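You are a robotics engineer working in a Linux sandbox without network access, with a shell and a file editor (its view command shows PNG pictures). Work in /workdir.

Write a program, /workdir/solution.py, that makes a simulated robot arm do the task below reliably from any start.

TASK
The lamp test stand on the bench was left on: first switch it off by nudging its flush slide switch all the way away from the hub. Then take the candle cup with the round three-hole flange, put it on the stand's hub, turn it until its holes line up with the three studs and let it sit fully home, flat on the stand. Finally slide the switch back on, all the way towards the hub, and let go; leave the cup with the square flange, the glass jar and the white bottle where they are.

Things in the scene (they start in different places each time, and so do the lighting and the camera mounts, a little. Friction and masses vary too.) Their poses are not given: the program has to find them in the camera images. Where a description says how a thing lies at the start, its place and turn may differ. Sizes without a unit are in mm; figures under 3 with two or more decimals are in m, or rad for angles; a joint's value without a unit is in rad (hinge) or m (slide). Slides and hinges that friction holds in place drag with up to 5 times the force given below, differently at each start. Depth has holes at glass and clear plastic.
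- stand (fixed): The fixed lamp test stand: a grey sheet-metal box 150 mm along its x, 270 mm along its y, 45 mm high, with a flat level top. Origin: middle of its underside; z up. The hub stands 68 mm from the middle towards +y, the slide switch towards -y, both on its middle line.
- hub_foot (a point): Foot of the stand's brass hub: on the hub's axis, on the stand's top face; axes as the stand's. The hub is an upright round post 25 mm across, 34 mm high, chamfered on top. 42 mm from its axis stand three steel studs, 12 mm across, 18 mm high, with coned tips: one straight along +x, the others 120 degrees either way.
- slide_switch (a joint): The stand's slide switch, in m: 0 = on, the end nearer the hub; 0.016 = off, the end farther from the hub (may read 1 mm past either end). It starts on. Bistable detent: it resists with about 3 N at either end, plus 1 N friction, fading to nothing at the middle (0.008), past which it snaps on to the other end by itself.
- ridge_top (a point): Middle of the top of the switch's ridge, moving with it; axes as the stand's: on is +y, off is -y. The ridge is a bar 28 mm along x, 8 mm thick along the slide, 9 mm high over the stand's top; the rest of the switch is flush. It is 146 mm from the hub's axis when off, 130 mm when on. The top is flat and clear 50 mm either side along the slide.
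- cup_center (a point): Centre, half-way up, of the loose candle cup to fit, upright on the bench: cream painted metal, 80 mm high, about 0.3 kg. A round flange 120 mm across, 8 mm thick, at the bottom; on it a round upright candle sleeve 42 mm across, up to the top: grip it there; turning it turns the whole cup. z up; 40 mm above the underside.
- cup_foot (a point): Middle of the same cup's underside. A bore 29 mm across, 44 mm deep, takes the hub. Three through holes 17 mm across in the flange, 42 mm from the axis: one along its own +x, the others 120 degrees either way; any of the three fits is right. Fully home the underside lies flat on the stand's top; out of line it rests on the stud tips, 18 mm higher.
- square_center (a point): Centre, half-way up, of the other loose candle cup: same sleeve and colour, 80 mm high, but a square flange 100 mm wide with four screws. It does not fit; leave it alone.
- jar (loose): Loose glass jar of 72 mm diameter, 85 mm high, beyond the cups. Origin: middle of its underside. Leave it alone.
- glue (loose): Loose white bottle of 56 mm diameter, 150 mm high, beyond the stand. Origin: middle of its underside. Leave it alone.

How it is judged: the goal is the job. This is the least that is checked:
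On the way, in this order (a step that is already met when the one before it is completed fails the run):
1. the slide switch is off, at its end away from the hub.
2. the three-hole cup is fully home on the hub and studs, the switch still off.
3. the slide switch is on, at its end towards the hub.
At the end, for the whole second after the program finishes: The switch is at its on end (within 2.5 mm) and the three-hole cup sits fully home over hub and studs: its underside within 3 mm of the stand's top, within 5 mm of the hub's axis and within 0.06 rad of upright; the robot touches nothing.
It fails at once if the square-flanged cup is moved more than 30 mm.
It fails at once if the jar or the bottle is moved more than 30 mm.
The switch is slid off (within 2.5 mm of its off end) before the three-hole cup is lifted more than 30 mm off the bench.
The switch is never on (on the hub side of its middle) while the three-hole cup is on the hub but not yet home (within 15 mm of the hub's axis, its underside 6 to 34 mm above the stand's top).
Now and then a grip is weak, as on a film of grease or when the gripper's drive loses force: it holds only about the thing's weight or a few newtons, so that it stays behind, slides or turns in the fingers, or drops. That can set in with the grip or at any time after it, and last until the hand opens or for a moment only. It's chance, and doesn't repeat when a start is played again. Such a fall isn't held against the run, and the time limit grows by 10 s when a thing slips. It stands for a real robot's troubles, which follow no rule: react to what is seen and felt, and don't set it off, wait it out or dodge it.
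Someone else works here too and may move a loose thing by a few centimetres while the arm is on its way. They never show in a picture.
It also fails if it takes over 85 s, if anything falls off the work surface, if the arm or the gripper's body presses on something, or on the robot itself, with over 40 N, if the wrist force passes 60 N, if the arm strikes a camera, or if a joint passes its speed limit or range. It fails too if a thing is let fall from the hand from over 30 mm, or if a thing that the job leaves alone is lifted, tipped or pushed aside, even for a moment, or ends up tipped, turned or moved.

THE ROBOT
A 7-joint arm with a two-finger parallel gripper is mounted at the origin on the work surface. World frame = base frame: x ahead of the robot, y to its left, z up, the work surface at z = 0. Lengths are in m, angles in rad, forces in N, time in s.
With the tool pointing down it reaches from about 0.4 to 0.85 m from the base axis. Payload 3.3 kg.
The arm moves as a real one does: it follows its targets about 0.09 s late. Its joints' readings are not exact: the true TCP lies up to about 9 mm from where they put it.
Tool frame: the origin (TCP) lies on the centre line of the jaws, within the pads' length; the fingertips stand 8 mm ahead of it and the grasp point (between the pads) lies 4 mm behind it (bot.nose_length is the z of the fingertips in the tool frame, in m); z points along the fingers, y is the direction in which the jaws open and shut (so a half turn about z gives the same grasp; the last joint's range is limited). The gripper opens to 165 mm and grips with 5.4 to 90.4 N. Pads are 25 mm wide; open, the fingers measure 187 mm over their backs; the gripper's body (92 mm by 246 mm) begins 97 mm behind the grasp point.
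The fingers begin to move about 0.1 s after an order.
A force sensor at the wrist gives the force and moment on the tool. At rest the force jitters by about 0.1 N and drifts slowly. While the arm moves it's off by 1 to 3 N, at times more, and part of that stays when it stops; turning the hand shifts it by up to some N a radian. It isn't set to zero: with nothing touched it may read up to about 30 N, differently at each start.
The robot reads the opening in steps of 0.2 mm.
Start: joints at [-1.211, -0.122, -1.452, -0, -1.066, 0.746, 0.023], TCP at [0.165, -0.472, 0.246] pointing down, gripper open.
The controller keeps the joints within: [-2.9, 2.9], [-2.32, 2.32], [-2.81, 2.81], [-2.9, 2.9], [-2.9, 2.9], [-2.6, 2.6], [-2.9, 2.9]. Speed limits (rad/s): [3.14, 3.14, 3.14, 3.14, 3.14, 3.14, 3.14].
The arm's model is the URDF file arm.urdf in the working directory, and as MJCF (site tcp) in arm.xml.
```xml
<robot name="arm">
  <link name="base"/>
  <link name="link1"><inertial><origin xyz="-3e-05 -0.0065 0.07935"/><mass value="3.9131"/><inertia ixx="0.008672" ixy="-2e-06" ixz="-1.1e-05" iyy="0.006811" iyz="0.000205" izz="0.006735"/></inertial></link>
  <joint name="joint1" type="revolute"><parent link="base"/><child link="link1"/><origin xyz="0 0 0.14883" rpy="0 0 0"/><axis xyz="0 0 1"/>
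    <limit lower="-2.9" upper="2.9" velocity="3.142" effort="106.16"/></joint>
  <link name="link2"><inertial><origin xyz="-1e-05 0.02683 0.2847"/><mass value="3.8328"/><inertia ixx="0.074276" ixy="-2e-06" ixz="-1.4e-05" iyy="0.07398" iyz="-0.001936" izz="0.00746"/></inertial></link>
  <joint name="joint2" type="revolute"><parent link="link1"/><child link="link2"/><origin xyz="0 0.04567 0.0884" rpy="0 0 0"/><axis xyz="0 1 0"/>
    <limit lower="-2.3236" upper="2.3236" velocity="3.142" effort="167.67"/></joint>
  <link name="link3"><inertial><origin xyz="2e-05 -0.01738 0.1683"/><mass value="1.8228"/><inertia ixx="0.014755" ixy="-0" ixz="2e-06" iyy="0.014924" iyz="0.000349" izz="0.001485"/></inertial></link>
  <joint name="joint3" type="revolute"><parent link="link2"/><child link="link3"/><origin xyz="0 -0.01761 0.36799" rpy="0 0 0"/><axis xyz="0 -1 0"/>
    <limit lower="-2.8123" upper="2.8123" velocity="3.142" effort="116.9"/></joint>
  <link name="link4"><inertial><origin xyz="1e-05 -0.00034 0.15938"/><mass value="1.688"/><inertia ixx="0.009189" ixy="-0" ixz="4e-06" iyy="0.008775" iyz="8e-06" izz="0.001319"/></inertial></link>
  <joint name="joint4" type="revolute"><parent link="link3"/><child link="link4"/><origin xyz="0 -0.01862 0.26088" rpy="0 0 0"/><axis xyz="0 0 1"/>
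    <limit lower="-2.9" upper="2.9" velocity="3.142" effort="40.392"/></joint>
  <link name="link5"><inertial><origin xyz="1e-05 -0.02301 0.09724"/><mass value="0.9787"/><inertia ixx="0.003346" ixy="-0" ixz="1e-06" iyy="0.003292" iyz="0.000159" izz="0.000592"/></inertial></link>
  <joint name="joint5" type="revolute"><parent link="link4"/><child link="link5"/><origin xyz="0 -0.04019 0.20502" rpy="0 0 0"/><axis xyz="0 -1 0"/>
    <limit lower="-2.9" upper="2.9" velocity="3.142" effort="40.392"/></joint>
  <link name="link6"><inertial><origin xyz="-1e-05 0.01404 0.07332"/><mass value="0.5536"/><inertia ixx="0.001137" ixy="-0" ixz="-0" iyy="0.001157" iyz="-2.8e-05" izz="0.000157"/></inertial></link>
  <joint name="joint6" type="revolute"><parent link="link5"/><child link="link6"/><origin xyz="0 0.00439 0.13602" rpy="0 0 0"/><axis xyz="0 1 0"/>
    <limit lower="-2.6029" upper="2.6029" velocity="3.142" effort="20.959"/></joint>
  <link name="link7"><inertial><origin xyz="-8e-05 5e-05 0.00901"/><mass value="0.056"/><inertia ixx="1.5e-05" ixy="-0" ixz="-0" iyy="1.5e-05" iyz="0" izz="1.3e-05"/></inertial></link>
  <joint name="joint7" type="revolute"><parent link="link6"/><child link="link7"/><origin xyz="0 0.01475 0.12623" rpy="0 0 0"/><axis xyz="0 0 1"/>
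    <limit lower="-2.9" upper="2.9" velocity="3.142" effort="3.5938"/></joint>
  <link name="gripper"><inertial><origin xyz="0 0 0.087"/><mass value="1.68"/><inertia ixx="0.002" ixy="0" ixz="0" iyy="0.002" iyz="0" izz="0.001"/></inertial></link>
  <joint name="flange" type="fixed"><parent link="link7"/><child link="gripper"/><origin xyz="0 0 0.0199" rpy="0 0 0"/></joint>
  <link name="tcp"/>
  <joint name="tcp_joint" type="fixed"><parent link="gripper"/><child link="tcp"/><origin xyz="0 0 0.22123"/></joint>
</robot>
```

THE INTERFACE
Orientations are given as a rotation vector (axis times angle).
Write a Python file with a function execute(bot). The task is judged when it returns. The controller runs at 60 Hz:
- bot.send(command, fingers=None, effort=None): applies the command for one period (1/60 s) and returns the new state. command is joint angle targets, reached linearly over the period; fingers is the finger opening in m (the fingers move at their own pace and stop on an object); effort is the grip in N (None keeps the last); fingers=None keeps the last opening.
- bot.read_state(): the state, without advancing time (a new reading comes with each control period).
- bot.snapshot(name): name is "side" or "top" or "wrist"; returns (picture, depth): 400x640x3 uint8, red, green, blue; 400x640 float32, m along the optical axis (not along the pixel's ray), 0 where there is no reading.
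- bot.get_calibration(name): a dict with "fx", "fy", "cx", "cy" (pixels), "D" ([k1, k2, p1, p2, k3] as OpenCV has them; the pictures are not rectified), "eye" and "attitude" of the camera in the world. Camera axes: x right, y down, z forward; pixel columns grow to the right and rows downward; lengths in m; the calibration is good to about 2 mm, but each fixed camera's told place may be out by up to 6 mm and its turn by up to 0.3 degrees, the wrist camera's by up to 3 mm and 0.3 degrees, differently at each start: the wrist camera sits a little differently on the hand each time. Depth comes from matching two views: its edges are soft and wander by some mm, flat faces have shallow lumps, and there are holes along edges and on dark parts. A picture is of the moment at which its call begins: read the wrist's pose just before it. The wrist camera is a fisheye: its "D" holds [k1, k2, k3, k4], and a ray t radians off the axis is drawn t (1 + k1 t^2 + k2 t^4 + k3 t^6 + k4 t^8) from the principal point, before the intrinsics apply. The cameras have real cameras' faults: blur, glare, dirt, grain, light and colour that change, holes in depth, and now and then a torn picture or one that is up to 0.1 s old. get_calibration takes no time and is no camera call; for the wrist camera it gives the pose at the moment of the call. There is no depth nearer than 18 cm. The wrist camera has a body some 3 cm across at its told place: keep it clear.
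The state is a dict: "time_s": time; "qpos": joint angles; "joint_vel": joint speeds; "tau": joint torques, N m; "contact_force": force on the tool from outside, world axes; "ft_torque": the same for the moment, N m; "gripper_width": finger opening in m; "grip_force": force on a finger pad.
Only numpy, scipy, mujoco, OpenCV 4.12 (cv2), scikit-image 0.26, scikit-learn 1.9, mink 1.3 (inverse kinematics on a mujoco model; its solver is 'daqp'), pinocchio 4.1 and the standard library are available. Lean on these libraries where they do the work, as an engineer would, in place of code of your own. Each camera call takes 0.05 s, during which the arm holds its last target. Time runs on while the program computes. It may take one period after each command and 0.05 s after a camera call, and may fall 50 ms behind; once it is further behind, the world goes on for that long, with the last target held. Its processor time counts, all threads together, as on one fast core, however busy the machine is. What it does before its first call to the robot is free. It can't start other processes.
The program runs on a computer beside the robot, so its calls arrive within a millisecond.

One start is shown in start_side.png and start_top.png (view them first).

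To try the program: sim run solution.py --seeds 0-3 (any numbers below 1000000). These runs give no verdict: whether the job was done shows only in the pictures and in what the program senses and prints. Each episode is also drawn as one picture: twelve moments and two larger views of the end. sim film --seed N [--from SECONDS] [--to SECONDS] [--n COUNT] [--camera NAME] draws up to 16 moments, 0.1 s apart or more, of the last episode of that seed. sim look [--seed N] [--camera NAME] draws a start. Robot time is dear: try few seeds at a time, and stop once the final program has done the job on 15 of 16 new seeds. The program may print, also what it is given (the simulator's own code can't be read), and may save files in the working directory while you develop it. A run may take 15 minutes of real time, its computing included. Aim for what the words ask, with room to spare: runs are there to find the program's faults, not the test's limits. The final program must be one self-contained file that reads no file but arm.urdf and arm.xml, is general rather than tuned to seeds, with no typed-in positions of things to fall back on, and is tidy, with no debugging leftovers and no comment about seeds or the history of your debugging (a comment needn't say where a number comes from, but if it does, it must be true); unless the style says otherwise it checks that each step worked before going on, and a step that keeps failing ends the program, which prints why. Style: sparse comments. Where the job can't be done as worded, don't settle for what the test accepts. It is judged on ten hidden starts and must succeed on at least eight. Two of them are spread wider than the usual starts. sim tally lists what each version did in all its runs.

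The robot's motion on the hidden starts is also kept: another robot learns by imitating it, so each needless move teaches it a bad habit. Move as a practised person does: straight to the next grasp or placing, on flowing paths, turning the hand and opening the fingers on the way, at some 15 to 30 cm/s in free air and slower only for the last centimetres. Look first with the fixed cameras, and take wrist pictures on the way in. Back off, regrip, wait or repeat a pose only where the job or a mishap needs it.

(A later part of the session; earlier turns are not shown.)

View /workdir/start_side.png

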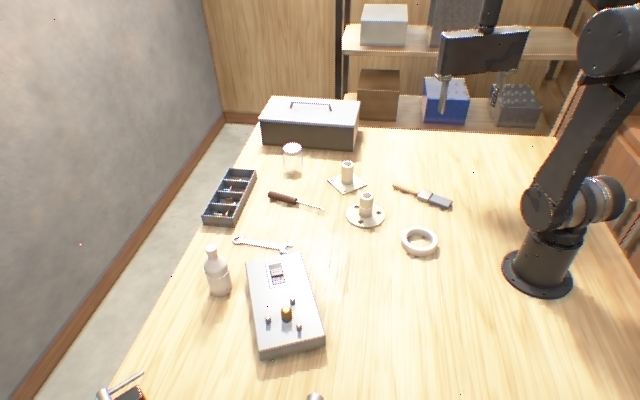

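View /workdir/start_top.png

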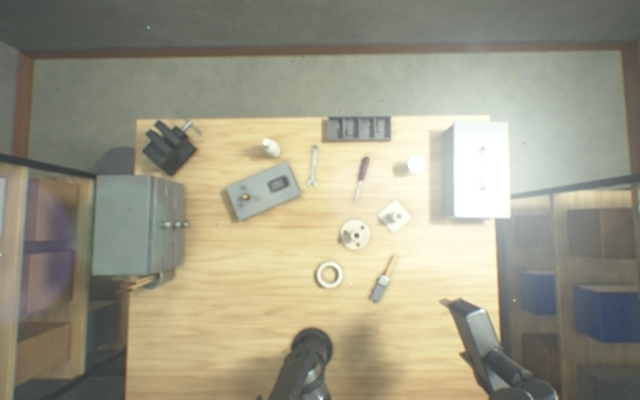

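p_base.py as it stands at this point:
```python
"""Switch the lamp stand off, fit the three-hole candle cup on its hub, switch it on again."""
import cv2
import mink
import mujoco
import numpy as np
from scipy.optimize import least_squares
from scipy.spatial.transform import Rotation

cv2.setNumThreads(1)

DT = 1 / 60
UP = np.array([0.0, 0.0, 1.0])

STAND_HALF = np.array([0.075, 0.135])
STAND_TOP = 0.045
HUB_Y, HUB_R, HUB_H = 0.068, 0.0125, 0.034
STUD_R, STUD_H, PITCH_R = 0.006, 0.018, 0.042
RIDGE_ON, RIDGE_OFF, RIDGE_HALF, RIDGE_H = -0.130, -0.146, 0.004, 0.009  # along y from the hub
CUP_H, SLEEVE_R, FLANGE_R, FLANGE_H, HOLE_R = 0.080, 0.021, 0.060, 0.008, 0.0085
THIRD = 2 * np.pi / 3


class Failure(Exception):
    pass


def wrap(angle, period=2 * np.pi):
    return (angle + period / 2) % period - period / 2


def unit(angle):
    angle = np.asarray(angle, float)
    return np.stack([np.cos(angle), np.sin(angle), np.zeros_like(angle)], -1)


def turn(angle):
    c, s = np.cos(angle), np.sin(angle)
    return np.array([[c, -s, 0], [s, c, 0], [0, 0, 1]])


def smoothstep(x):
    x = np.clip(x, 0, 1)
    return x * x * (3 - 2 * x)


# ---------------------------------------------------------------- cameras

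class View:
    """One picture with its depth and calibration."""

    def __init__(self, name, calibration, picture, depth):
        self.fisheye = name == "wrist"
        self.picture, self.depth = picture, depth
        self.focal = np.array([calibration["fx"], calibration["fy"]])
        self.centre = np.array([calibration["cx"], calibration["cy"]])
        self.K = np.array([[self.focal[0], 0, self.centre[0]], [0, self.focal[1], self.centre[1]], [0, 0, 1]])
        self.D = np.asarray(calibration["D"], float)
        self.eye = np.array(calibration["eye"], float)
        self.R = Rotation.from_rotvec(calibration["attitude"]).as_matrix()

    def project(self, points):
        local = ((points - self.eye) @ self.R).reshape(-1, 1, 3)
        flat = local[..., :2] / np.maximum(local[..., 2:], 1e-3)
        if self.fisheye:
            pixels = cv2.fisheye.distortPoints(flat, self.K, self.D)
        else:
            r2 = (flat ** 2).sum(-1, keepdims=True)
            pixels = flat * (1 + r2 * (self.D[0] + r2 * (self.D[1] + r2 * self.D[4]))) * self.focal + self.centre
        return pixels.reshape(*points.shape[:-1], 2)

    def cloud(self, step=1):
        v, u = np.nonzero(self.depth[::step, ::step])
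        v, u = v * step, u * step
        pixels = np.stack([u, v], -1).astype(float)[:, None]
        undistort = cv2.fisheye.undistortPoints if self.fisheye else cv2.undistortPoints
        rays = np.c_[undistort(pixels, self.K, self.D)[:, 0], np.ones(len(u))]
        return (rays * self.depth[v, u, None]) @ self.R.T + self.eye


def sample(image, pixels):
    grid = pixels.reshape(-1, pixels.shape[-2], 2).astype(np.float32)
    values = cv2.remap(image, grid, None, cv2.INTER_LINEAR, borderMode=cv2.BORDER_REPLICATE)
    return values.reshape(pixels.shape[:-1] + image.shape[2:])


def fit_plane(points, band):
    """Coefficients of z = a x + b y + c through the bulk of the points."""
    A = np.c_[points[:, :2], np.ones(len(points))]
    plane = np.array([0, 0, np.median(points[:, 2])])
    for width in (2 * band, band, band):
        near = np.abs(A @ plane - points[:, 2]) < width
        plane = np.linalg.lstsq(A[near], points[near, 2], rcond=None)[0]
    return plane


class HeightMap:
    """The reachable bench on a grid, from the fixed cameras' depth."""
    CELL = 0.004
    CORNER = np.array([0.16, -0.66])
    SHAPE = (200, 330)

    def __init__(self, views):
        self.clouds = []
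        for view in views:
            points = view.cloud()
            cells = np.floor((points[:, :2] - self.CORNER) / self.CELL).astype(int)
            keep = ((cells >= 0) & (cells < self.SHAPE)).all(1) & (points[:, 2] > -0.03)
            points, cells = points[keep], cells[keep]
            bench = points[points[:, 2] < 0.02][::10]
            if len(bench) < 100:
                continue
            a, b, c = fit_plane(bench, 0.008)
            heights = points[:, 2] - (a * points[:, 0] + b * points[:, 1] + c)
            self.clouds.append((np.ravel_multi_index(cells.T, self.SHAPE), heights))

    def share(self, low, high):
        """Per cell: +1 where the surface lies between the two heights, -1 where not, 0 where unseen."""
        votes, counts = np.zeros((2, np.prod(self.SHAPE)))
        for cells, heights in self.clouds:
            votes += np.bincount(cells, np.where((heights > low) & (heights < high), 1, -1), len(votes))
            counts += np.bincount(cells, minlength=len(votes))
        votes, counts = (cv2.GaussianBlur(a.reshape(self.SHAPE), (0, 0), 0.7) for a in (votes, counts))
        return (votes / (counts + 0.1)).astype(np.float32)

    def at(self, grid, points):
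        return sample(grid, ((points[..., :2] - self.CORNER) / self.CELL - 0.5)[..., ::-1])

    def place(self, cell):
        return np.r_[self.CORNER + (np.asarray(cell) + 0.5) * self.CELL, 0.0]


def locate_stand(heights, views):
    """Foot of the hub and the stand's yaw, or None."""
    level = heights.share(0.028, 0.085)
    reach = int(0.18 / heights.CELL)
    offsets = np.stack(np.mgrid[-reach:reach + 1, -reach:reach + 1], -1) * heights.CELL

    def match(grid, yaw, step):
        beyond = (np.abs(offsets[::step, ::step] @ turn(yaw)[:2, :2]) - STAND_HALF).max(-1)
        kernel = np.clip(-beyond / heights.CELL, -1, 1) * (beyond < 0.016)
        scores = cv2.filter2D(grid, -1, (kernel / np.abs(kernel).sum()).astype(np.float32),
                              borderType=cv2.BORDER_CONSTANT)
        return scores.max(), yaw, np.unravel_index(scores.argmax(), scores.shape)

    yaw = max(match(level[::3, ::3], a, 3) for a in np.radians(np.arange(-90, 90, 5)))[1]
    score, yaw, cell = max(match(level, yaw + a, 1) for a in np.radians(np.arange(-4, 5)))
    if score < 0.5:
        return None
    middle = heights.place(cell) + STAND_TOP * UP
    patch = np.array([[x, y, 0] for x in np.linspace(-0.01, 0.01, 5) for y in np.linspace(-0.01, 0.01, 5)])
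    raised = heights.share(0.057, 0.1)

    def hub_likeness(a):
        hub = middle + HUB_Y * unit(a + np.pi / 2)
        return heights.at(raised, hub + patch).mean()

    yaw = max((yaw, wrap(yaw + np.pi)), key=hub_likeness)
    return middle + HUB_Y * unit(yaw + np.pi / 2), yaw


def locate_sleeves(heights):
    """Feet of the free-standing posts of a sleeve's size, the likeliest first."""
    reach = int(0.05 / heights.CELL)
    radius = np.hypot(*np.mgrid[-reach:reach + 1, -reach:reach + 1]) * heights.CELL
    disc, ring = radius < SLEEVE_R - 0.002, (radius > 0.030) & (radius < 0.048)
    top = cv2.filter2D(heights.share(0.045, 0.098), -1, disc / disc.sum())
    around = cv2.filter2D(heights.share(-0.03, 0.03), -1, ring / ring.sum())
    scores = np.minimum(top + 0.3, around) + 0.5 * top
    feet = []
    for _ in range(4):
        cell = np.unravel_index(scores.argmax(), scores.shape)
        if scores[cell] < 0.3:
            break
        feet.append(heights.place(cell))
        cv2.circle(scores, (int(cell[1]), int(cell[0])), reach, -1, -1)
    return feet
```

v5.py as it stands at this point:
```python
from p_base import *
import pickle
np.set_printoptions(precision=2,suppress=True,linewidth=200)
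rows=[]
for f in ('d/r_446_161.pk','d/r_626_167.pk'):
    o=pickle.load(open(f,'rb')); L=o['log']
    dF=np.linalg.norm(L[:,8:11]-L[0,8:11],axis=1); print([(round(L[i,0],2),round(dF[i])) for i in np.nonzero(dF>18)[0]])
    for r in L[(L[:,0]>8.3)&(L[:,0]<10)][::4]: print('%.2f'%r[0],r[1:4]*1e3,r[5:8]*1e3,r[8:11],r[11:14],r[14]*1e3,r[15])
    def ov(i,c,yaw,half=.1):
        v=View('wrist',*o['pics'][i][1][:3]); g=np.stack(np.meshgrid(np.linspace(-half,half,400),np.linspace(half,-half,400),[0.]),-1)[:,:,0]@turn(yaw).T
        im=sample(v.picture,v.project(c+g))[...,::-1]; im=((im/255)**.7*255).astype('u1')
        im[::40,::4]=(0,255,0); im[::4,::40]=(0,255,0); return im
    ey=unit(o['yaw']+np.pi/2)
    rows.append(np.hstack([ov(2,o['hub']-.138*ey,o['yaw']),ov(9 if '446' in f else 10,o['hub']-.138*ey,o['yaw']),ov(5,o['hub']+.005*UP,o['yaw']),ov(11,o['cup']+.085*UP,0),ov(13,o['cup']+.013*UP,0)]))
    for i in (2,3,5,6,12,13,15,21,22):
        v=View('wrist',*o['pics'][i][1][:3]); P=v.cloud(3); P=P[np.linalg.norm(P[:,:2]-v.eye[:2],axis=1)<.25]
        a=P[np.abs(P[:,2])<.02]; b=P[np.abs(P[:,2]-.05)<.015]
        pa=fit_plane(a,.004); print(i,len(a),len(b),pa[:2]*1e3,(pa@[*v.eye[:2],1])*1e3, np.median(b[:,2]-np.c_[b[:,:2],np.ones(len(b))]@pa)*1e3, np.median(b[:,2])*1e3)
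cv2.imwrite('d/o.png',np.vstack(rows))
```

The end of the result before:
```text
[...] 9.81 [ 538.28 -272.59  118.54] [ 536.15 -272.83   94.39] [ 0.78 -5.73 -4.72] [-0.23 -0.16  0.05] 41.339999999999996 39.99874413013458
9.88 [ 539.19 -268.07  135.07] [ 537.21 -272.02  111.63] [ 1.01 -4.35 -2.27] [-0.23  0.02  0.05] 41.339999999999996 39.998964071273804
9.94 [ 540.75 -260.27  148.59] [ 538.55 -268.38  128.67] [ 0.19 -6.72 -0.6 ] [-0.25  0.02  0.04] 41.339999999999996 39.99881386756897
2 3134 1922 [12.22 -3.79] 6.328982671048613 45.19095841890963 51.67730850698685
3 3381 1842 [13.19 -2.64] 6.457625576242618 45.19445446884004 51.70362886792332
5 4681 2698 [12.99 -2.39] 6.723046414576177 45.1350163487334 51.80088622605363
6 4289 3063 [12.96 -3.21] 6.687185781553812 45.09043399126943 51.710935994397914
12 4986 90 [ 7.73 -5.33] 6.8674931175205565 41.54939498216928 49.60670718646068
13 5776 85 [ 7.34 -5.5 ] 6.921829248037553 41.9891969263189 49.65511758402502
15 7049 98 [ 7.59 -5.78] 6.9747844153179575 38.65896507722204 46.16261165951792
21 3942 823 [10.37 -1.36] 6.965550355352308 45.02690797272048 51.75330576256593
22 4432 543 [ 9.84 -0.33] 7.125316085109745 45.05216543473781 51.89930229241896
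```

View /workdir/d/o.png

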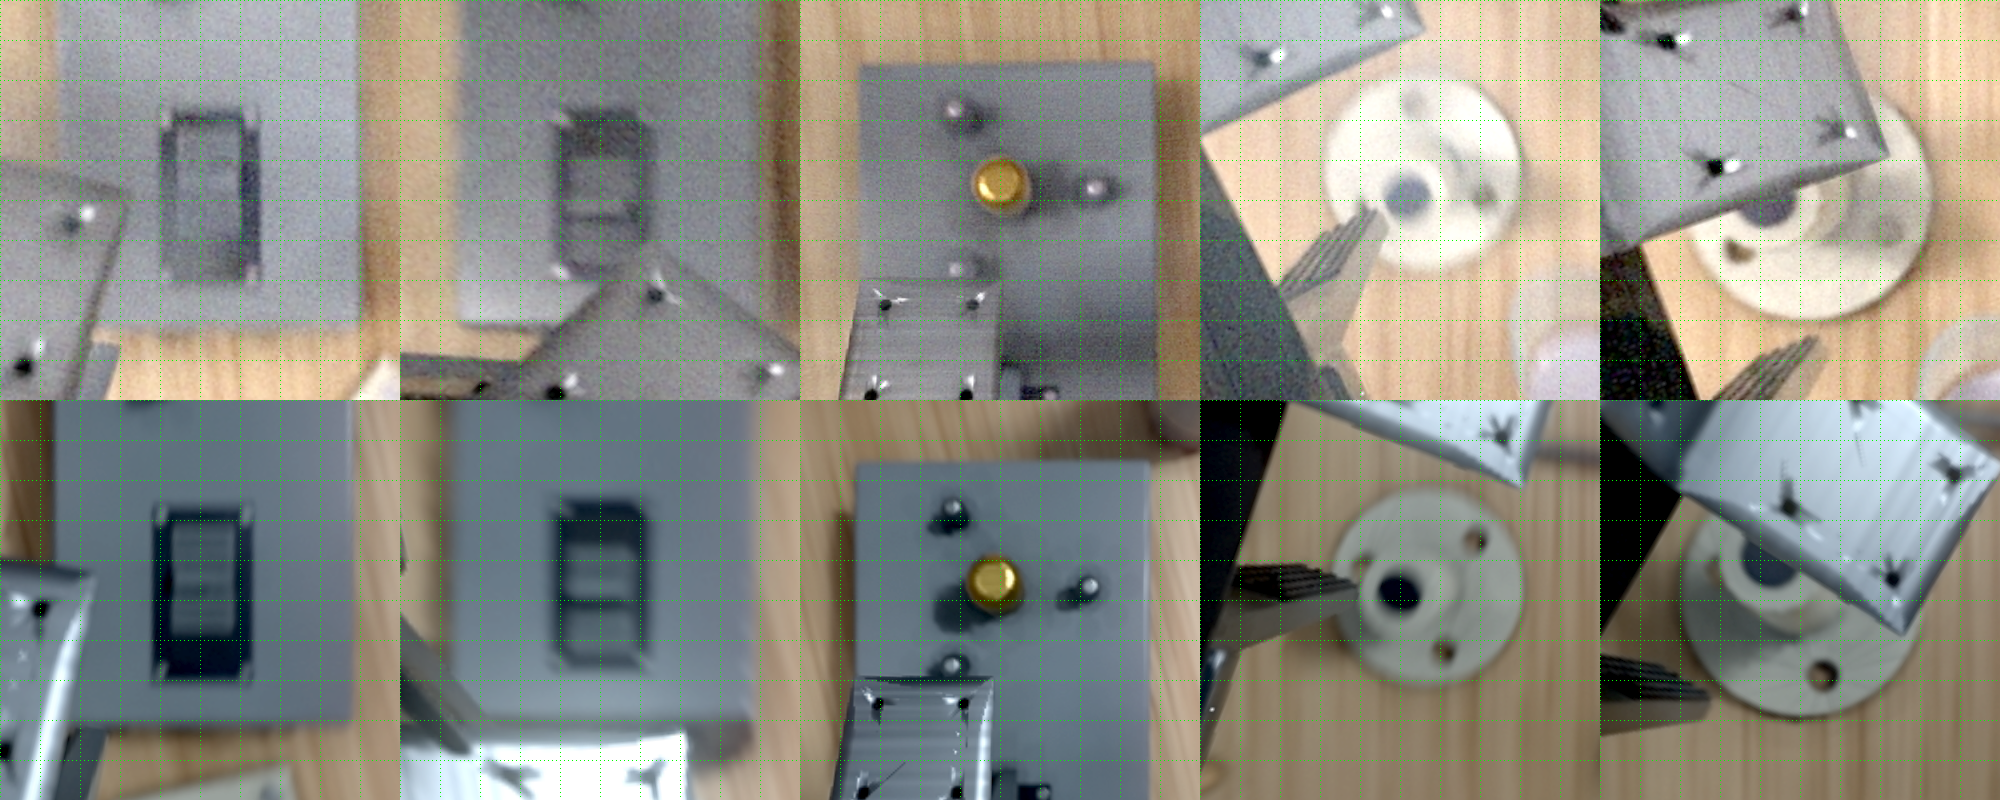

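```bash
cd /workdir; python - <<'E'
s=open('p_base.py').read()
a=s.index('class View:'); b=s.index('def sample(')
c=s.index('class HeightMap')
head=s[:a].replace('''THIRD = 2''','''PLATE_HALF, SOCKET_R = np.array([0.025, 0.044]), 0.011
THIRD = 2''').replace("STUD_R, STUD_H, PITCH_R = 0.006, 0.018, 0.042","STUD_H, PITCH_R = 0.018, 0.042")
view='''class View:
    """One picture with its depth and calibration."""

    def __init__(self, calibration, picture, depth):
        self.picture, self.depth = picture, depth
        self.focal = np.array([calibration["fx"], calibration["fy"]])
        self.centre = np.array([calibration["cx"], calibration["cy"]])
        self.K = np.array([[self.focal[0], 0, self.centre[0]], [0, self.focal[1], self.centre[1]], [0, 0, 1]])
        self.D = np.asarray(calibration["D"], float)
        self.eye = np.array(calibration["eye"], float)
        self.R = Rotation.from_rotvec(calibration["attitude"]).as_matrix()
        self.clear = np.zeros(depth.shape, np.uint8)
        self.clear[2:-2, 2:-2] = 1

    def distort(self, flat):
        r2 = (flat ** 2).sum(-1, keepdims=True)
        return flat * (1 + r2 * (self.D[0] + r2 * (self.D[1] + r2 * self.D[4]))) * self.focal + self.centre

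    def undistort(self, pixels):
        return cv2.undistortPoints(pixels, self.K, self.D)

    def project(self, points):
        local = ((points - self.eye) @ self.R).reshape(-1, 1, 3)
        return self.distort(local[..., :2] / np.maximum(local[..., 2:], 1e-3)).reshape(*points.shape[:-1], 2)

    def colours(self, points):
        """The colour drawn at each point, and whether the point is in clear view."""
        pixels = self.project(points)
        return sample(self.picture, pixels).astype(np.float32), sample(self.clear, pixels) > 0

    def cloud(self, step=1):
        v, u = np.array(np.nonzero(self.depth[::step, ::step] * self.clear[::step, ::step])) * step
        if not len(u):
            return np.empty((0, 3))
        rays = np.c_[self.undistort(np.c_[u, v].astype(float)[:, None])[:, 0], np.ones(len(u))]
        return (rays * self.depth[v, u, None]) @ self.R.T + self.eye


class WristView(View):
    """A wrist picture with the hand masked out, levelled on the bench about the TCP."""
    HAND = np.array([[0, 212], [204, 212], [208, 161], [303, 161], [303, 254], [640, 246], [640, 400], [0, 400]])

    def __init__(self, calibration, picture, depth, tcp, attitude, opening):
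        super().__init__(calibration, picture, depth)
        self.tcp, self.attitude = tcp, attitude
        finger = np.array([[x, -opening / 2 - y, z] for x in (-0.015, 0.015)
                           for y in (-0.004, 0.015) for z in (-0.09, 0.01)])
        outline = cv2.convexHull(self.project(tcp + finger @ attitude.T).astype(np.int32))
        for polygon in (self.HAND, outline):
            cv2.fillPoly(self.clear, [polygon.astype(np.int32)], 0)
        self.points, self.bench = self.cloud(3), None
        near = (np.abs(self.points[:, 2]) < 0.03) & (np.linalg.norm((self.points - self.eye)[:, :2], axis=1) < 0.3)
        if near.sum() > 200:
            a, b, c = fit_plane(self.points[near][::2] - tcp * [1, 1, 0], 0.003)
            if np.hypot(a, b) < 0.05:
                level = Rotation.from_rotvec([-b, a, 0]).as_matrix()
                self.eye, self.R = tcp + level @ (self.eye - tcp), level @ self.R
                self.points, self.bench = tcp + (self.points - tcp) @ level.T, c

    def distort(self, flat):
        return cv2.fisheye.distortPoints(flat, self.K, self.D)

    def undistort(self, pixels):
        return cv2.fisheye.undistortPoints(pixels, self.K, self.D)


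'''
open('p_base.py','w').write(head+view+s[b:].replace("from scipy.optimize import least_squares\n",""))
E
cat > p_vis.py <<'E'


# ---------------------------------------------------------------- outlines

def circle(radius, count, centre=(0, 0, 0)):
    """An outline is an array of (point, outward normal) pairs."""
    normals = unit(np.arange(count) * 2 * np.pi / count)
    return np.stack([centre + radius * normals, normals], 1)


def rectangle(half, y, spacing):
    sides = []
    for k in range(4):
        out, along = unit(k * np.pi / 2), unit((k + 1) * np.pi / 2)
        length = half[1 - k % 2] - 0.008
        for t in np.linspace(-length, length, round(2 * length / spacing) + 1):
            sides.append([half[k % 2] * out + t * along + [0, y, 0], out])
    return np.array(sides)


STAND_OUTLINE = np.vstack([rectangle(STAND_HALF, -HUB_Y, 0.005),
                           rectangle(PLATE_HALF, (RIDGE_ON + RIDGE_OFF) / 2, 0.005)])
RIM = circle(FLANGE_R, 90, FLANGE_H * UP)
SOCKET = circle(SOCKET_R, 24, CUP_H * UP)
SLEEVE_TOP = circle(SLEEVE_R, 24, CUP_H * UP)
HOLES = np.vstack([circle(HOLE_R, 16, PITCH_R * unit(k * THIRD) + FLANGE_H * UP) for k in range(3)])


def outline_scores(view, outline, origin, axes, reach, cell):
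    """How well a flat outline lies on the picture's edges, for every shift in its plane."""
    middle = (outline[:, 0].max(0) + outline[:, 0].min(0)) / 2
    spots = np.round((outline[:, 0] - middle)[:, :2] / cell).astype(int)
    shifts = round(reach / cell)
    half = np.abs(spots).max(0)
    x, y = (np.arange(-n - shifts, n + shifts + 1) * cell for n in half)
    grid = middle + np.stack(np.broadcast_arrays(x[:, None], y[None], 0.0), -1)
    colour, clear = view.colours(origin + grid @ axes.T)
    gx, gy = np.gradient(cv2.GaussianBlur(np.log(colour + 25), (0, 0), 0.8), axis=(0, 1))
    clear = cv2.erode(clear.astype(np.uint8), np.ones((3, 3), np.uint8)) > 0
    energy = (gx * gx + gy * gy).sum(-1)
    grain = np.median(energy[clear]) if clear.any() else 0
    field = np.dstack([(gx * gx - gy * gy).sum(-1), 2 * (gx * gy).sum(-1)])
    field *= (clear / (energy + 6 * grain + 4e-4))[..., None]
    nx, ny = outline[:, 1, 0], outline[:, 1, 1]
    template = np.zeros((*(2 * half + 1), 2), np.float32)
    np.add.at(template, tuple((spots + half).T), np.c_[nx * nx - ny * ny, 2 * nx * ny] / len(outline))
    return cv2.matchTemplate(field.astype(np.float32), template, cv2.TM_CCORR)


def best_shift(scores, cell):
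    peak = np.array(np.unravel_index(scores.argmax(), scores.shape))
    return np.r_[(peak - len(scores) // 2) * cell, 0.0]


def settle(view, outline, origin, axes):
    """Slide and turn an outline onto the nearest edges. Also gives which points were seen and matched."""
    for span in (0.005, 0.003, 0.002):
        offsets = np.arange(-span - 0.001, span + 0.0011, 0.0005)
        probes = outline[:, None, 0] + offsets[:, None] * outline[:, None, 1]
        colour, clear = view.colours(origin + probes @ axes.T)
        colour = cv2.GaussianBlur(colour, (7, 3), 1.5, sigmaY=0.7, borderType=cv2.BORDER_REPLICATE)
        slope = np.linalg.norm(colour[:, 2:] - colour[:, :-2], axis=-1)
        peak = slope.argmax(1)
        strength, seen = slope.max(1), clear.all(1)
        found = seen & (peak > 0) & (peak < slope.shape[1] - 1) & (strength > 1.5)
        crest = np.maximum(slope - 0.75 * strength[:, None], 0) + 1e-6
        crest *= np.abs(np.arange(slope.shape[1]) - peak[:, None]) <= 3
        error = crest @ offsets[1:-1] / crest.sum(1)
        A = np.c_[outline[:, 1, :2], np.cross(outline[:, 0], outline[:, 1])[:, 2]]
        weight, step = found * np.minimum(strength / 8, 1), np.zeros(3)
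        for scale in (span, span / 2, 0.0008, 0.0008):
            w = weight / (1 + ((A @ step - error) / scale) ** 2)
            step = np.linalg.solve((A.T * w) @ A + np.diag([0.05, 0.05, 2e-4]), (A.T * w) @ error)
        origin, axes = origin + axes[:, :2] @ step[:2], axes @ turn(step[2])
    return origin, axes, seen, found & (np.abs(A @ step - error) < 0.0012)


def bearing(axes):
    return np.arctan2(axes[1, 0], axes[0, 0])


def see_stand(view, hub, yaw, reach):
    """Hub foot and yaw from a wrist picture, or None."""
    if view.bench is None:
        return None
    hub, axes = np.r_[hub[:2], view.bench + STAND_TOP], turn(yaw)
    hub = hub + axes @ best_shift(outline_scores(view, STAND_OUTLINE, hub, axes, reach, 0.0025), 0.0025)
    hub, axes, _, matched = settle(view, STAND_OUTLINE, hub, axes)
    if (np.abs(STAND_OUTLINE[matched, 1, :2]).sum(0) < 6).any():
        return None
    return hub, bearing(axes)


def beside_sleeve(view, points, foot, axes):
    """Which points of the flange (in the cup's frame) the sleeve does not hide."""
    eye = (view.eye - foot) @ axes
    rise = np.linspace(0, CUP_H / eye[2], 6)
    sight = points[..., None, :2] + rise[:, None] * (eye - points)[..., None, :2]
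    return np.linalg.norm(sight, axis=-1).min(-1) > SLEEVE_R + 0.002


def hole_turn(view, foot, axes):
    """The turn that puts the flange's holes on spots unlike their surroundings, and their contrast."""
    angles = np.arange(120) * 2 * np.pi / 120
    middles = PITCH_R * unit(angles) + FLANGE_H * UP
    probes = middles[:, None] + np.vstack([circle(0.004, 8)[:, 0], circle(0.0135, 12)[:, 0]])
    colour, clear = view.colours(foot + probes @ axes.T)
    colour, clear = np.log(colour + 25), clear & beside_sleeve(view, probes, foot, axes)
    unlike = np.linalg.norm(colour[:, 8:] - colour[:, :8].mean(1, keepdims=True), axis=-1)
    contrast = np.sort(np.where(clear[:, 8:], unlike, 9), 1)[:, :4].mean(1)
    usable = clear[:, :8].all(1) & (clear[:, 8:].sum(1) >= 9)
    votes = np.where(usable, contrast, 0).reshape(3, -1).sum(0)
    votes = (np.roll(votes, 1) + 2 * votes + np.roll(votes, -1)) / 4
    return wrap(angles[votes.argmax()], THIRD), votes.max() - np.median(votes)


def match_cup(view, foot, axes, reach):
    """Best place for the round flange and the candle socket near `foot`, with each one's score."""
    rim, socket = (outline_scores(view, part, foot, axes, reach, 0.002) for part in (RIM, SOCKET))
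    scores = rim + 0.5 * socket
    return foot + axes @ best_shift(scores, 0.002), rim.flat[scores.argmax()], socket.flat[scores.argmax()]


def flange_lift(view, foot, axes, low, high):
    """How far along the cup's axis the depth puts the flange from where it is expected, or None."""
    local = (view.points - foot) @ axes
    radius, lift = np.hypot(local[:, 0], local[:, 1]), local[:, 2] - FLANGE_H
    lift = lift[(radius > 0.031) & (radius < 0.054) & (lift > low) & (lift < high)]
    return np.median(lift) if len(lift) >= 12 else None


def see_cup(view, foot, axes, reach):
    """Foot and axes of the round cup in a wrist picture and whether its holes showed, or None."""
    foot = match_cup(view, foot, axes, reach)[0]
    angle, contrast = hole_turn(view, foot, axes)
    holes = contrast > 0.04
    if holes:
        axes = axes @ turn(angle)
    parts = [RIM, SOCKET, SLEEVE_TOP]
    if holes:
        parts.append(HOLES[beside_sleeve(view, HOLES[:, 0], foot, axes)])
    foot, axes, seen, matched = settle(view, np.vstack(parts), foot, axes)
    rim = slice(len(RIM))
    DBG.append((round(float(contrast),2),int(seen[rim].sum()),int(matched[rim].sum()),int(seen[90:114].sum()),int(matched[90:114].sum())))
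    if matched[rim].sum() < max(15, 0.5 * seen[rim].sum()):
        return None
    return foot, axes, holes
DBG=[]
E
cat > v6.py <<'E'
exec(open('p_base.py').read()+open('p_vis.py').read())
import pickle,glob,time
np.set_printoptions(precision=1,suppress=True,linewidth=200)
m=mujoco.MjModel.from_xml_path('arm.xml');d=mujoco.MjData(m)
def WV(raw):
    d.qpos[:]=raw[3]['qpos'];mujoco.mj_kinematics(m,d)
    return WristView(*raw[:3],d.site_xpos[0].copy(),d.site_xmat[0].reshape(3,3).copy(),raw[3]['gripper_width'])
def draw(im,v,ol,o,ax):
    for p in v.project(o+ol[:,0]@ax.T): cv2.circle(im,tuple(np.round((p+.5)*2-.5).astype(int)),1,(0,0,255),-1)
if __name__=='__main__':
  sets=[[o[n][0] for n in('top','side')] for o in (pickle.load(open(f,'rb')) for f in sorted(glob.glob('d/g*.pk')))]
  sets+=[[r[:3] for r in pickle.load(open(f,'rb'))['fixed']] for f in sorted(glob.glob('d/r_*.pk'))]
  for s in sets:
    vs=[View(*r) for r in s]; h=HeightMap(vs)
    for f in locate_sleeves(h)[:3]:
        out=''
        for v in vs:
            p,r,so=match_cup(v,f,np.eye(3),.016); a,c=hole_turn(v,p,np.eye(3)); out+=' | rim %.2f sock %.2f hole %.2f %4.0f'%(r,so,c,np.degrees(a))
        print(f*1e3,out)
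    print()
  for n,f in enumerate(('d/r_446_161.pk','d/r_626_167.pk')):
    o=pickle.load(open(f,'rb')); ims=[]
    for i,(tag,raw) in enumerate(o['pics']):
        t=time.process_time(); v=WV(raw); t1=time.process_time(); im=cv2.resize(v.picture[...,::-1]//(2-v.clear[...,None]),None,fx=2,fy=2)
        t1b=time.process_time();s=see_stand(v,o['hub'],o['yaw'],.035); t2=time.process_time(); out=''
        if s: out+=f' stand {s[0]*1e3} {np.degrees(s[1]):.1f}'; draw(im,v,STAND_OUTLINE,s[0],turn(s[1]))
        if i>=9:
            foot=np.r_[o['cup'][:2],v.bench] if i<15 else v.tcp-.05*UP
            l=flange_lift(v,foot,np.eye(3),-.03,.02)
            if i>=15 and l is not None: foot=foot+l*UP
            c=see_cup(v,foot,np.eye(3),.06 if i<15 else .014); out+=f' lift {l and round(l*1e3,1)} {DBG[-1]}'
            if c:
                hd=bearing(-v.attitude)
                out+=f' cup {(c[0] if i<15 else (c[0]-v.tcp)@v.attitude)*1e3} {np.degrees(wrap(bearing(c[1])-(hd if i>=15 else 0),THIRD)):.1f}'; draw(im,v,np.vstack([RIM,SOCKET,HOLES,SLEEVE_TOP]),c[0],c[1])
        print(i,tag,'%.0f %.0f %.0f'%((t1-t)*1e3,(t2-t1b)*1e3,(time.process_time()-t2)*1e3),out)
        if i in(2,4,5,6,10,12,13,15,18,20,21,23): ims.append(im[60:560,380:880])
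    cv2.imwrite(f'd/{"ab"[n]}.png',np.vstack([np.hstack(ims[i:i+4]) for i in (0,4,8)]))
E
OMP_NUM_THREADS=1 python v6.py
```

View /workdir/d/a.png

```text
[ 534. -110.    0.]  | rim 0.56 sock 0.81 hole 1.37  -36 | rim 0.62 sock 0.82 hole 2.27  -33
[ 530. -350.    0.]  | rim 0.18 sock 0.74 hole 0.09  -36 | rim 0.17 sock 0.89 hole 0.11  -39
[ 706. -346.    0.]  | rim 0.09 sock 0.02 hole 0.02  -57 | rim 0.00 sock 0.25 hole 0.06   -9

[ 478. -122.    0.]  | rim 0.50 sock 0.77 hole 1.38  -42 | rim 0.59 sock 0.91 hole 1.49  -39
[ 562. -314.    0.]  | rim 0.11 sock 0.77 hole 0.05  -24 | rim 0.19 sock 0.91 hole 0.05  -30
[ 730. -350.    0.]  | rim 0.16 sock 0.01 hole 0.04   -9 | rim 0.10 sock 0.14 hole 0.03  -18

[ 542. -174.    0.]  | rim 0.06 sock 0.85 hole 0.12   51 | rim 0.15 sock 0.94 hole 0.10  -15
[ 598. -386.    0.]  | rim 0.31 sock 0.81 hole 0.81   45 | rim 0.42 sock 0.68 hole 0.88   48
[ 726. -374.    0.]  | rim 0.11 sock 0.01 hole 0.11   12 | rim 0.04 sock 0.30 hole 0.06  -21

[ 582. -314.    0.]  | rim 0.44 sock 0.63 hole 0.69   57 | rim 0.38 sock 0.85 hole 0.74   57
[ 514. -154.    0.]  | rim 0.10 sock 0.80 hole 0.06  -18 | rim 0.14 sock 0.89 hole 0.16  -15
[ 710. -338.    0.]  | rim 0.05 sock 0.17 hole 0.10    0 | rim 0.05 sock 0.37 hole 0.02  -51

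[ 550. -210.    0.]  | rim 0.46 sock 0.80 hole 1.63   -6 | rim 0.45 sock 0.85 hole 1.14   -3
[ 534. -374.    0.]  | rim 0.12 sock 0.76 hole 0.04   -6 | rim 0.11 sock 0.73 hole 0.08  -33
[ 694. -326.    0.]  | rim 0.09 sock 0.07 hole 0.04   24 | rim 0.04 sock 0.21 hole 0.04  -15

[ 562. -218.    0.]  | rim 0.44 sock 0.67 hole 1.04    9 | rim 0.42 sock 0.92 hole 0.48    9
[ 626. -366.    0.]  | rim 0.11 sock 0.76 hole 0.10    6 | rim 0.16 sock 0.91 hole 0.04  -30
[ 742. -334.    0.]  | rim 0.08 sock 0.13 hole 0.05  -15 | rim -0.02 sock 0.36 hole 0.03  -18

[ 514. -146.    0.]  | rim 0.14 sock 0.90 hole 0.05  -48 | rim 0.21 sock 0.85 hole 0.04  -33
[ 598. -294.    0.]  | rim 0.60 sock 0.80 hole 1.61  -21 | rim 0.48 sock 0.83 hole 2.33  -24
[ 682. -366.    0.]  | rim 0.08 sock 0.17 hole 0.09    3 | rim 0.06 sock 0.11 hole 0.05  -21

[ 566. -118.    0.]  | rim 0.06 sock 0.88 hole 0.11   48 | rim 0.13 sock 0.88 hole 0.15   45
[ 538. -274.    0.]  | rim 0.42 sock 0.79 hole 0.69   42 | rim 0.34 sock 0.92 hole 0.76   45
[ 734. -326.    0.]  | rim 0.11 sock 0.04 hole 0.03   27 | rim 0.03 sock 0.18 hole 0.04  -36

0 app 5 7 1  stand [448.1 160.8  52.9] -7.5
1 app 3 6 1  stand [445.4 161.4  52.9] -5.6
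2 app 3 6 1  stand [446.4 163.   53. ] -5.8
3 app 3 6 1  stand [446.1 162.8  53.2] -6.7
4 app 3 6 2  stand [445.9 162.1  53.2] -6.7
5 touch 3 6 1  stand [447.9 162.   53.1] -6.3
6 off 3 6 1  stand [448.1 161.3  53.1] -6.3
7 cup 3 6 1  stand [448.8 161.2  53.2] -6.9
8 cup 3 6 1  stand [450.6 158.2  53.3] -7.0
9 cup 3 7 13  stand [453.5 157.6  53.5] -6.8 lift -0.6 (0.93, 50, 46, 0, 0) cup [ 601.1 -290.7    8.5] -23.7
10 cup 3 6 12  stand [450.4 158.7  53.6] -7.5 lift -0.2 (1.31, 68, 61, 24, 24) cup [ 601.4 -291.6    8.6] -23.1
11 cup 3 6 12  stand [451.2 158.3  53.8] -7.7 lift -0.2 (0.74, 78, 68, 17, 15) cup [ 602.1 -292.4    8.8] -22.3
12 cup 3 6 12  stand [448.5 156.7  53.9] -7.1 lift -0.3 (0.62, 48, 48, 24, 24) cup [ 602.  -291.8    8.9] -24.3
13 cup 3 6 13  stand [448.6 154.8  53.9] -7.0 lift -0.2 (0.2, 41, 41, 1, 1) cup [ 602.4 -291.9    8.9] -23.6
14 pre 3 7 13  stand [450.2 153.2  53.8] -7.9 lift -0.2 (0.34, 20, 20, 0, 0) cup [ 603.1 -291.9    8.8] -23.5
15 grip 3 6 9  stand [448.4 157.2  53.9] -6.7 lift 0.3 (0.29, 29, 29, 0, 0) cup [-5.   0.5 49.7] -44.6
16 carry 3 7 10  stand [449.6 159.4  53.8] -7.7 lift -9.7 (0.1, 29, 28, 0, 0) cup [-5.4  0.6 59.7] 38.7
17 carry 3 6 12  stand [446.7 159.9  53.6] -6.4 lift -9.9 (0.1, 29, 29, 0, 0) cup [-5.6  0.6 59.9] 39.7
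18 carry 4 8 9  stand [454.2 160.   53.4] -5.1 lift -9.9 (0.1, 30, 30, 0, 0) cup [-5.4  0.6 59.9] -59.2
19 carry 3 6 9  stand [453.6 161.6  53.4] -5.8 lift -9.6 (0.1, 29, 28, 0, 0) cup [-5.5  0.5 59.6] -43.6
20 carry 3 7 9  stand [452.  161.   53.4] -5.8 lift -9.6 (0.07, 29, 29, 0, 0) cup [-5.4  0.3 59.6] -43.9
21 carry 3 6 9  stand [451.1 162.9  53.3] -6.6 lift -9.6 (0.32, 29, 29, 0, 0) cup [-5.4  0.1 59.6] -43.1
22 above 3 6 10  stand [448.  164.5  53.3] -7.5 lift -9.5 (0.4, 29, 29, 0, 0) cup [-5.4 -0.1 59.5] -43.2
23 down 3 7 9  stand [446.7 162.   53.2] -7.0 lift -9.8 (0.1, 29, 29, 0, 0) cup [-5.3  0.3 59.8] 47.5
0 app 5 10 2  stand [625.9 172.7  50.6] -13.7
1 app 4 9 2  stand [626.1 171.5  50.8] -13.9
2 app 4 9 2  stand [626.4 171.7  50.9] -14.0
3 app 4 11 3  stand [626.2 170.9  51.1] -14.2
4 app 5 9 2  stand [626.3 169.7  51.3] -14.2
5 touch 4 9 2  stand [626.7 169.9  51.4] -14.2
6 off 4 10 2  stand [626.8 169.5  51.4] -14.1
7 cup 4 10 4  stand [628.7 169.5  51.3] -15.0
8 cup 6 7 2  stand [628.5 168.4  51.2] -14.9
9 cup 4 9 18  stand [628.7 167.7  51.1] -14.7 lift -0.3 (1.1, 28, 28, 0, 0) cup [ 537.3 -268.2    6.1] 42.7
10 cup 4 9 18  stand [627.8 169.4  51.1] -14.0 lift -0.1 (1.81, 70, 66, 24, 23) cup [ 537.6 -269.8    6.1] 43.9
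11 cup 4 9 18  stand [628.8 169.3  51.1] -14.2 lift -0.2 (2.24, 70, 67, 24, 23) cup [ 537.8 -270.2    6.1] 44.0
12 cup 4 8 16  lift -0.1 (1.23, 47, 47, 17, 17) cup [ 538.3 -270.4    6.2] 43.7
13 cup 4 8 16  lift 0.0 (1.69, 33, 33, 0, 0) cup [ 538.8 -270.9    6.2] 43.6
14 pre 3 9 20  lift -0.2 (1.55, 19, 19, 0, 0) cup [ 539.4 -271.1    6.4] 43.8
15 grip 4 10 13  lift -2.1 (1.68, 28, 28, 0, 0) cup [ 0.7  2.  52.1] -45.5
16 carry 4 10 18  stand [627.5 170.2  51.1] -14.1 lift -2.2 (0.43, 28, 28, 0, 0) cup [ 0.7  2.3 52.2] -45.4
17 carry 4 9 13  stand [628.1 169.3  51.2] -14.2 lift -2.2 (0.52, 27, 27, 0, 0) cup [ 0.2  2.4 52.2] -46.0
18 carry 4 9 14  stand [627.7 170.9  51.1] -14.2 lift -2.2 (0.34, 27, 26, 0, 0) cup [-0.1  2.7 52.2] -47.2
19 carry 4 9 13  stand [627.1 171.5  51. ] -13.9 lift -2.4 (1.15, 27, 27, 0, 0) cup [ 0.   2.4 52.4] -45.9
20 carry 4 9 13  stand [627.  172.9  51.1] -13.9 lift -2.2 (1.05, 28, 28, 0, 0) cup [ 0.2  2.3 52.2] -45.9
21 carry 4 9 13  stand [626.8 173.7  51.2] -13.8 lift -2.2 (1.09, 28, 28, 0, 0) cup [ 0.3  2.2 52.2] -45.7
22 above 3 13 14  stand [627.  171.9  51.5] -14.1 lift -2.0 (1.89, 28, 28, 0, 0) cup [ 0.3  2.1 52. ] -46.0
23 down 4 6 9  stand [627.2 171.8  51.4] -14.1 lift -1.6 (2.84, 28, 28, 0, 0) cup [-0.9  2.3 51.6] -46.1
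```

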